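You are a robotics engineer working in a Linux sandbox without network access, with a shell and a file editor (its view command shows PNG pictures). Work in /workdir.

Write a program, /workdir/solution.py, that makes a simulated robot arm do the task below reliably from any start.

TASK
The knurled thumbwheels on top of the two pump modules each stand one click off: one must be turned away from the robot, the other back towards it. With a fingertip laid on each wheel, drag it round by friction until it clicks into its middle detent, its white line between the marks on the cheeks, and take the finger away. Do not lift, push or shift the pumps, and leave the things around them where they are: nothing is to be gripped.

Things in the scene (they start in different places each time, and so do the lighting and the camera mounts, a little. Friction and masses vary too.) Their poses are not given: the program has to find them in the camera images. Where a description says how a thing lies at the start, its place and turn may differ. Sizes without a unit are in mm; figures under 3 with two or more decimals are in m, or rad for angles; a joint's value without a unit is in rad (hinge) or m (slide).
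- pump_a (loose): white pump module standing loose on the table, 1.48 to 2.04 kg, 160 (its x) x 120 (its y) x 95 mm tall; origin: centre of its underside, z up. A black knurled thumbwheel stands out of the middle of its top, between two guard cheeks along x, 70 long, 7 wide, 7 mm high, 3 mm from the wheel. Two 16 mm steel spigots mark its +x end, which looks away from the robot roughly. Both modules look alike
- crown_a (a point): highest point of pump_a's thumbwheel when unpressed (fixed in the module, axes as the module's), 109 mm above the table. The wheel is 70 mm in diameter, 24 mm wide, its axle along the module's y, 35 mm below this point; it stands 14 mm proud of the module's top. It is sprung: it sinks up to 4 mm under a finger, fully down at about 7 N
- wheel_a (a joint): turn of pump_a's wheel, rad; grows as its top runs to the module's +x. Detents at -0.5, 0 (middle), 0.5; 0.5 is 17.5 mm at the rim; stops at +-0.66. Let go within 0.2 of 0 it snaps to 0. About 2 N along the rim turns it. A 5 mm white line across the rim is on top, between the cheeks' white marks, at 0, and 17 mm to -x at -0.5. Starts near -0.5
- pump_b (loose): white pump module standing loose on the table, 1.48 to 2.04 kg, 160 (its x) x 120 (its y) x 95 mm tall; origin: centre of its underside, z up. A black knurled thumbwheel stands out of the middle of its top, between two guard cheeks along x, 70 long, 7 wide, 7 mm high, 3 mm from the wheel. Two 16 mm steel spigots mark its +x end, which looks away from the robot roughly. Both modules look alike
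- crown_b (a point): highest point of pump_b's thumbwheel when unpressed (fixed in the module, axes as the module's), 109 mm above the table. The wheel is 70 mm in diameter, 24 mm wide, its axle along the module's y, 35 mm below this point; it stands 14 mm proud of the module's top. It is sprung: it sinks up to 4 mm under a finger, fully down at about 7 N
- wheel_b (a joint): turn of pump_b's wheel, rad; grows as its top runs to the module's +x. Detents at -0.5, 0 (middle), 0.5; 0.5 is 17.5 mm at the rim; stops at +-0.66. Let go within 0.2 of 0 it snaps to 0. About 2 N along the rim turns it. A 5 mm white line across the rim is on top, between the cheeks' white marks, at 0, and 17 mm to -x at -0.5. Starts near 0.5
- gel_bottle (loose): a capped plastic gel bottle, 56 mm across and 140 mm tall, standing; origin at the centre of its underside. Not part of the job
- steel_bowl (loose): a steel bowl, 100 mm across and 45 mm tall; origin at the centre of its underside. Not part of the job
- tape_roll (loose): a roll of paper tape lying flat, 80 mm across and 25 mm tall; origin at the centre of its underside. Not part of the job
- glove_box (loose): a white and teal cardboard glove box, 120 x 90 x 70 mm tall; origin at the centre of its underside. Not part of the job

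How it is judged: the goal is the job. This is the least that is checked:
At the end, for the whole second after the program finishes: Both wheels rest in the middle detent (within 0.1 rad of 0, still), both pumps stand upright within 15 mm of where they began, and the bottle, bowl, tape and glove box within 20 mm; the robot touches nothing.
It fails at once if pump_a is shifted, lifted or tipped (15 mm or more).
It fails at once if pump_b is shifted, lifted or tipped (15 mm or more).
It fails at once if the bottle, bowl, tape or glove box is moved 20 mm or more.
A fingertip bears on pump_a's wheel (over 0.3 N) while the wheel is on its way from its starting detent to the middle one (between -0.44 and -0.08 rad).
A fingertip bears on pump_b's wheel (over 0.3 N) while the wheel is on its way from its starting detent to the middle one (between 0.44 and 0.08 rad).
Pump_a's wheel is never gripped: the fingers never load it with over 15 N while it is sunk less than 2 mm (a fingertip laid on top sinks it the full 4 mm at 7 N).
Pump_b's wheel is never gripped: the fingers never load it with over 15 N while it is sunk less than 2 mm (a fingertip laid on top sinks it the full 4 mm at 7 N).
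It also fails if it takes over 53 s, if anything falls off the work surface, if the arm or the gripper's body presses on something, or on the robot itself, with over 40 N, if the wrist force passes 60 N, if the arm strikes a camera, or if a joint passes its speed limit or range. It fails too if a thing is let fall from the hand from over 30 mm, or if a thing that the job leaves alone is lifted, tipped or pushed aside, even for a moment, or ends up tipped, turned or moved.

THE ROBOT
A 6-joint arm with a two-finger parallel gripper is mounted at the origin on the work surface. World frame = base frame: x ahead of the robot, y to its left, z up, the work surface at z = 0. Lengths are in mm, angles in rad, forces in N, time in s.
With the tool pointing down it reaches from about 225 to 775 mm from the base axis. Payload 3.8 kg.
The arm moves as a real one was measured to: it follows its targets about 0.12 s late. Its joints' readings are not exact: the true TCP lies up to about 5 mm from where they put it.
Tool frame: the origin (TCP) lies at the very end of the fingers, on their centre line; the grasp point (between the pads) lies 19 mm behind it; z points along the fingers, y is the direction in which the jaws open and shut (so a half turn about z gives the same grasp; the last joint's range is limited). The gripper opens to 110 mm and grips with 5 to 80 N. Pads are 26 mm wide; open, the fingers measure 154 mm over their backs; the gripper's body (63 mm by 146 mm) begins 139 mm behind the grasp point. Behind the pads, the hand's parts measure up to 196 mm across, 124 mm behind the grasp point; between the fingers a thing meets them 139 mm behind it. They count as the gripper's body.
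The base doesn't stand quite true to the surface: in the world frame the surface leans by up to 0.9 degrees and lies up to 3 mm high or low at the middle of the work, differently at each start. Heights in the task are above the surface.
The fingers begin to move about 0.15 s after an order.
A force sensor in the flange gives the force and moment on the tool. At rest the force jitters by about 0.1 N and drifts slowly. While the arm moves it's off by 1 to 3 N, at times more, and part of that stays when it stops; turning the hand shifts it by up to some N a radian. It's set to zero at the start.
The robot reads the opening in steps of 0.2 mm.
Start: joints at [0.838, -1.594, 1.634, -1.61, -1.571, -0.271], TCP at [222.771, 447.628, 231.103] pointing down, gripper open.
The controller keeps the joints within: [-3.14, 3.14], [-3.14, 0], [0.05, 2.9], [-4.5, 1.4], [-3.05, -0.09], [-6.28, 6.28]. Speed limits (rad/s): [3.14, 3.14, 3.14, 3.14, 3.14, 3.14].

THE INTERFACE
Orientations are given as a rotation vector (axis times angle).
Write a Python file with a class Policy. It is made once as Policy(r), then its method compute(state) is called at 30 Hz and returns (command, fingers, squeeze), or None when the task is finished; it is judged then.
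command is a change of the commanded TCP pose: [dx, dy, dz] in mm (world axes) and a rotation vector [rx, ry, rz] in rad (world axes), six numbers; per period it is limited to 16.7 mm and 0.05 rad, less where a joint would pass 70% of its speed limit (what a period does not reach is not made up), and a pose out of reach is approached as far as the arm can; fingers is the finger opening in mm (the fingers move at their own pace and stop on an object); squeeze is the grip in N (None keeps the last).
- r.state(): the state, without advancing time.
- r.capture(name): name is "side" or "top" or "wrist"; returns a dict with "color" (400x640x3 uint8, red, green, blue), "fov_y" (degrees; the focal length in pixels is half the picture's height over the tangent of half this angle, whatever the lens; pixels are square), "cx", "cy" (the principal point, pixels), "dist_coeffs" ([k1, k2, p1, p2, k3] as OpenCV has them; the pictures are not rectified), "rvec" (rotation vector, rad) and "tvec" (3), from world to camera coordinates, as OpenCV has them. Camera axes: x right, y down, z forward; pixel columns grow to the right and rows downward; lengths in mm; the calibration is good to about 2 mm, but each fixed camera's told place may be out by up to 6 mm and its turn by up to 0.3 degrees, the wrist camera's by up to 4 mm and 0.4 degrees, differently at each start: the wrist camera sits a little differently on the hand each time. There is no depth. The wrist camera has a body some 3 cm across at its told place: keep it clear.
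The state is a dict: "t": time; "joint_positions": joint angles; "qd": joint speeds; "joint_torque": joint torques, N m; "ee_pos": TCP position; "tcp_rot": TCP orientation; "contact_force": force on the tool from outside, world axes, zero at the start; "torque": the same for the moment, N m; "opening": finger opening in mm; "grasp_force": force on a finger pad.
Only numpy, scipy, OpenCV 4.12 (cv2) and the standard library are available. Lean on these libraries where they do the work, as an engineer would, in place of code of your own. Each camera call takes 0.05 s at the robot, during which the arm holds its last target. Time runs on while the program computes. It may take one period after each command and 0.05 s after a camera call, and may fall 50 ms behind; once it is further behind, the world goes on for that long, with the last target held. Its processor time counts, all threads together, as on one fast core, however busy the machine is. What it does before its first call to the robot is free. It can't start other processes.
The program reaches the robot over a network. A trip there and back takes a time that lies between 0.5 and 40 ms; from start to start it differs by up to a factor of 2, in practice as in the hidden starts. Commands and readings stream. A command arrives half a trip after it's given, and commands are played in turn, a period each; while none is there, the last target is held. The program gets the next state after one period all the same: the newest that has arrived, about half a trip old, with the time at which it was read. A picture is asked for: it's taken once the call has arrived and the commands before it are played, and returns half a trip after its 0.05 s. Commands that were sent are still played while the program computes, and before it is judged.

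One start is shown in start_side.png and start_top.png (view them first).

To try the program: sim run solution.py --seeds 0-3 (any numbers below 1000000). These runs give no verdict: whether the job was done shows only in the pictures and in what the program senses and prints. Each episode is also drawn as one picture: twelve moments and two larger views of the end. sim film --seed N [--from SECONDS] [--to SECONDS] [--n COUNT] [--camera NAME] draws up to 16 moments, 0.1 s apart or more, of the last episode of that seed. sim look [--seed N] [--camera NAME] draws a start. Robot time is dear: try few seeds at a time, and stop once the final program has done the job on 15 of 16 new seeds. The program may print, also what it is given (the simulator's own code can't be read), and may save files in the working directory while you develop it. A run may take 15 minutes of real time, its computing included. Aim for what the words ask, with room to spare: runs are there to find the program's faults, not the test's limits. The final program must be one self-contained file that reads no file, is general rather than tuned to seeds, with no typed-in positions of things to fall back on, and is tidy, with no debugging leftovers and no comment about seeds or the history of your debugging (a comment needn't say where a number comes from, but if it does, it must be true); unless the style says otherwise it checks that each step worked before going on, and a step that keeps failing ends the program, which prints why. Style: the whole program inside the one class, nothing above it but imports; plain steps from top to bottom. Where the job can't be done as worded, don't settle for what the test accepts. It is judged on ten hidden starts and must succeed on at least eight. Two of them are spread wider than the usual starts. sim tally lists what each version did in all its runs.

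View /workdir/start_side.png

View /workdir/start_top.png

```bash
cd /workdir; ls -la; sim --help; sim run --help; sim look --help; sim film --help; nproc; python3 -c "import cv2,scipy,numpy;print(cv2.__version__,scipy.__version__,numpy.__version__)"
```

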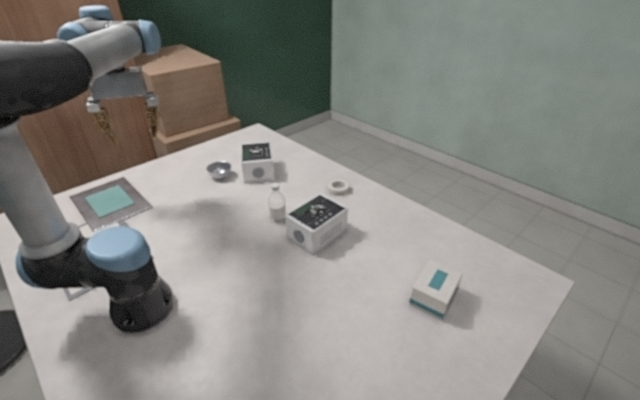

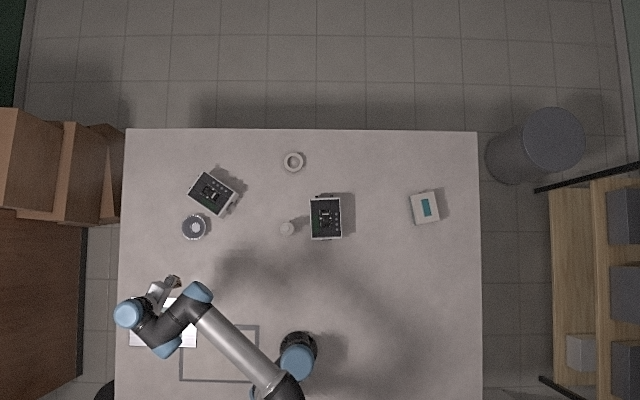

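```text
total 652
drwxr-xr-x  3 agent agent   4096 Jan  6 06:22 .
drwxr-xr-x 23 root  root    4096 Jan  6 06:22 ..
drwxr-xr-x  2 agent agent   4096 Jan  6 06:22 pics
-rw-r--r--  1 agent agent 297857 Jan  1  1970 start_side.png
-rw-r--r--  1 agent agent 355852 Jan  1  1970 start_top.png
usage: sim [-h] {run,look,film,tally} ...

positional arguments:
  {run,look,film,tally}

options:
  -h, --help            show this help message and exit
usage: sim run [-h] [--seeds SEEDS] [--film] program

positional arguments:
  program

options:
  -h, --help     show this help message and exit
  --seeds SEEDS
  --film
usage: sim look [-h] [--seed SEED] [--camera CAMERA]

options:
  -h, --help       show this help message and exit
  --seed SEED
  --camera CAMERA
usage: sim film [-h] [--seed SEED] [--from START] [--to STOP] [--n N]
                [--camera CAMERA]

options:
  -h, --help       show this help message and exit
  --seed SEED
  --from START
  --to STOP
  --n N
  --camera CAMERA
4
4.12.0 1.16.1 2.3.5
```

```bash
cd /workdir; for s in 1 2 3 4 5 6; do sim look --seed $s --camera top; done; sim look --seed 1 --camera wrist; ls pics
```

```text
picture: /workdir/pics/look_1.png
picture: /workdir/pics/look_2.png
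picture: /workdir/pics/look_3.png
picture: /workdir/pics/look_4.png
picture: /workdir/pics/look_5.png
picture: /workdir/pics/look_6.png
picture: /workdir/pics/look_7.png
look_1.png
look_2.png
look_3.png
look_4.png
look_5.png
look_6.png
look_7.png
```

```bash
cd /workdir; python3 -c "
import cv2,numpy as np
im=[cv2.imread(f'pics/look_{i}.png') for i in range(1,8)]
print([i.shape for i in im])
cv2.imwrite('m.png',np.vstack([np.hstack(im[i:i+2]) for i in (0,2,4)]))
"
```

View /workdir/m.png

View /workdir/pics/look_7.png

```text
[(400, 640, 3), (400, 640, 3), (400, 640, 3), (400, 640, 3), (400, 640, 3), (400, 640, 3), (400, 640, 3)]
```

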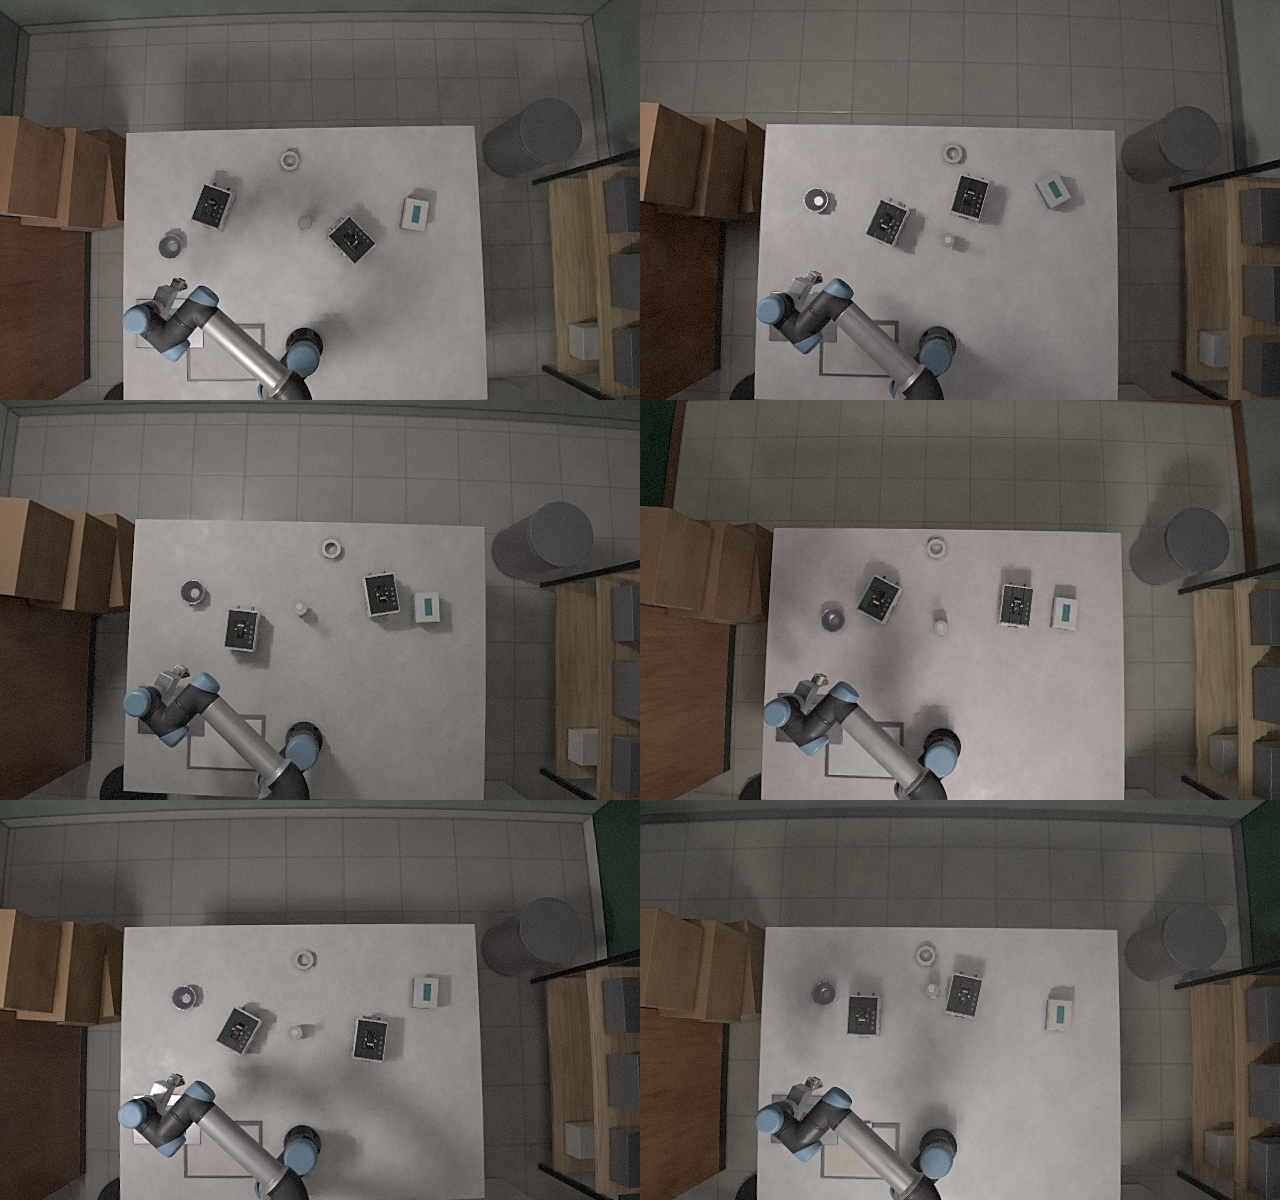

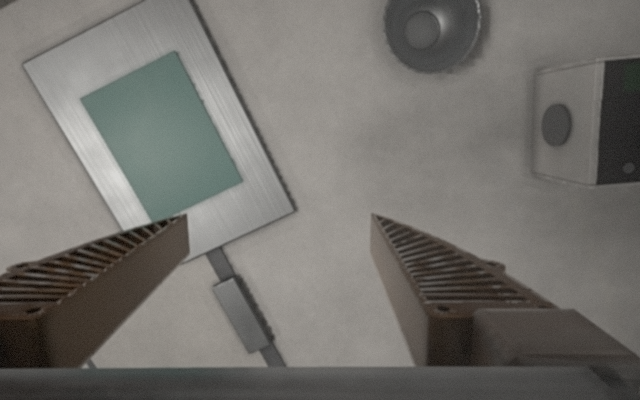

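```bash
cd /workdir; mkdir -p d; cat > e0.py <<'E'
import numpy as np, pickle, cv2, time
from scipy.spatial.transform import Rotation as R
class Policy:
    def __init__(s,r):
        s.r=r
    def compute(s,st):
        np.set_printoptions(precision=3,suppress=True)
        print(st)
        c={n:s.r.capture(n) for n in('top','side','wrist')}
        for n,v in c.items():
            Rm=R.from_rotvec(v['rvec']).as_matrix()
            print(n,{k:x for k,x in v.items() if k!='color'},-Rm.T@v['tvec'])
        Rt=R.from_rotvec(st['tcp_rot']).as_matrix()
        print(Rt); print(Rt.T@(-Rm.T@v['tvec']-st['ee_pos'])); print(Rt.T@Rm.T)
        pickle.dump((st,c),open(f'd/start_{time.time_ns()}.pk','wb'))
        return None
E
sim run e0.py --seeds 0-1; ls d
```

```text
seed 0: ran (1.46 s)
  peaks (forces smoothed over 0.04 s; joint_speed as a share of its limit): {'wrist_N': 0.02, 'joint_speed': 0.0}
  printed:
    {'t': 0.0, 'joint_positions': array([ 0.838, -1.594,  1.634, -1.61 , -1.571, -0.271]), 'qd': array([ 0.   , -0.   , -0.   , -0.001, -0.   , -0.   ]), 'joint_torque': array([ -0.035, -23.653, -24.527,  -2.792,  -0.022,   0.004]), 'ee_pos': array([222.774, 447.628, 231.101]), 'tcp_rot': array([-1.654,  2.671, -0.   ]), 'contact_force': array([0., 0., 0.]), 'torque': array([-0.   , -0.001,  0.001]), 'grasp_force': 0.0, 'opening': 110.52000000000001}
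    top {'fov_y': 49.284488234493466, 'cx': 310.6295887958346, 'cy': 199.2768005251912, 'dist_coeffs': array([-0.088,  0.   ,  0.   ,  0.   ,  0.   ]), 'rvec': array([ 2.161, -2.177,  0.096]), 'tvec': array([ -40.369,  593.889, 1734.522])} [ 425.632  -56.916 1782.835]
    side {'fov_y': 57.8346037269054, 'cx': 321.0189210960837, 'cy': 196.35977603124354, 'dist_coeffs': array([-0.005,  0.   ,  0.   ,  0.   ,  0.   ]), 'rvec': array([ 2.062, -0.81 ,  0.422]), 'tvec': array([-462.789,  284.737,  938.012])} [ -72.343 -756.549  772.991]
    wrist {'fov_y': 55.86761608673541, 'cx': 317.65974656591175, 'cy': 196.78970822917313, 'dist_coeffs': array([0.011, 0.   , 0.   , 0.   , 0.   ]), 'rvec': array([-2.867,  0.674,  0.067]), 'tvec': array([-20.955, 463.745, 555.591])} [270.415 496.817 451.916]
    [[-0.446 -0.895  0.   ]
     [-0.895  0.446  0.   ]
     [-0.    -0.    -1.   ]]
    [ -65.264  -20.737 -220.815]
    [[ 0.     0.98   0.2  ]
     [-1.     0.    -0.001]
     [-0.001 -0.2    0.98 ]]
seed 1: ran (1.46 s)
  peaks (forces smoothed over 0.04 s; joint_speed as a share of its limit): {'wrist_N': 0.02, 'joint_speed': 0.0}
  printed:
    {'t': 0.0, 'joint_positions': array([ 0.838, -1.594,  1.634, -1.61 , -1.571, -0.271]), 'qd': array([-0.   ,  0.   , -0.001, -0.   ,  0.001,  0.001]), 'joint_torque': array([ -0.35 , -23.025, -24.573,  -2.83 ,  -0.018,   0.01 ]), 'ee_pos': array([222.774, 447.628, 231.101]), 'tcp_rot': array([-1.654,  2.671, -0.   ]), 'contact_force': array([0., 0., 0.]), 'torque': array([0.015, 0.01 , 0.006]), 'grasp_force': 0.0, 'opening': 110.52000000000001}
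    top {'fov_y': 49.284488234493466, 'cx': 310.6295887958346, 'cy': 199.2768005251912, 'dist_coeffs': array([-0.088,  0.   ,  0.   ,  0.   ,  0.   ]), 'rvec': array([ 2.153, -2.198,  0.095]), 'tvec': array([ -17.975,  587.244, 1758.916])} [ 429.176  -30.295 1803.844]
    side {'fov_y': 57.8346037269054, 'cx': 321.0189210960837, 'cy': 196.35977603124354, 'dist_coeffs': array([-0.005,  0.   ,  0.   ,  0.   ,  0.   ]), 'rvec': array([ 2.069, -0.856,  0.391]), 'tvec': array([-441.878,  310.554,  944.676])} [ -63.445 -734.75   800.144]
    wrist {'fov_y': 55.86761608673541, 'cx': 317.65974656591175, 'cy': 196.78970822917313, 'dist_coeffs': array([0.011, 0.   , 0.   , 0.   , 0.   ]), 'rvec': array([-2.867,  0.674,  0.067]), 'tvec': array([-20.954, 463.745, 555.59 ])} [270.414 496.818 451.916]
    [[-0.446 -0.895  0.   ]
     [-0.895  0.446  0.   ]
     [-0.    -0.    -1.   ]]
    [ -65.264  -20.734 -220.814]
    [[ 0.     0.98   0.2  ]
     [-1.     0.    -0.001]
     [-0.001 -0.2    0.98 ]]
2 run
start_1799216596143192315.pk
start_1799216597256558805.pk
```

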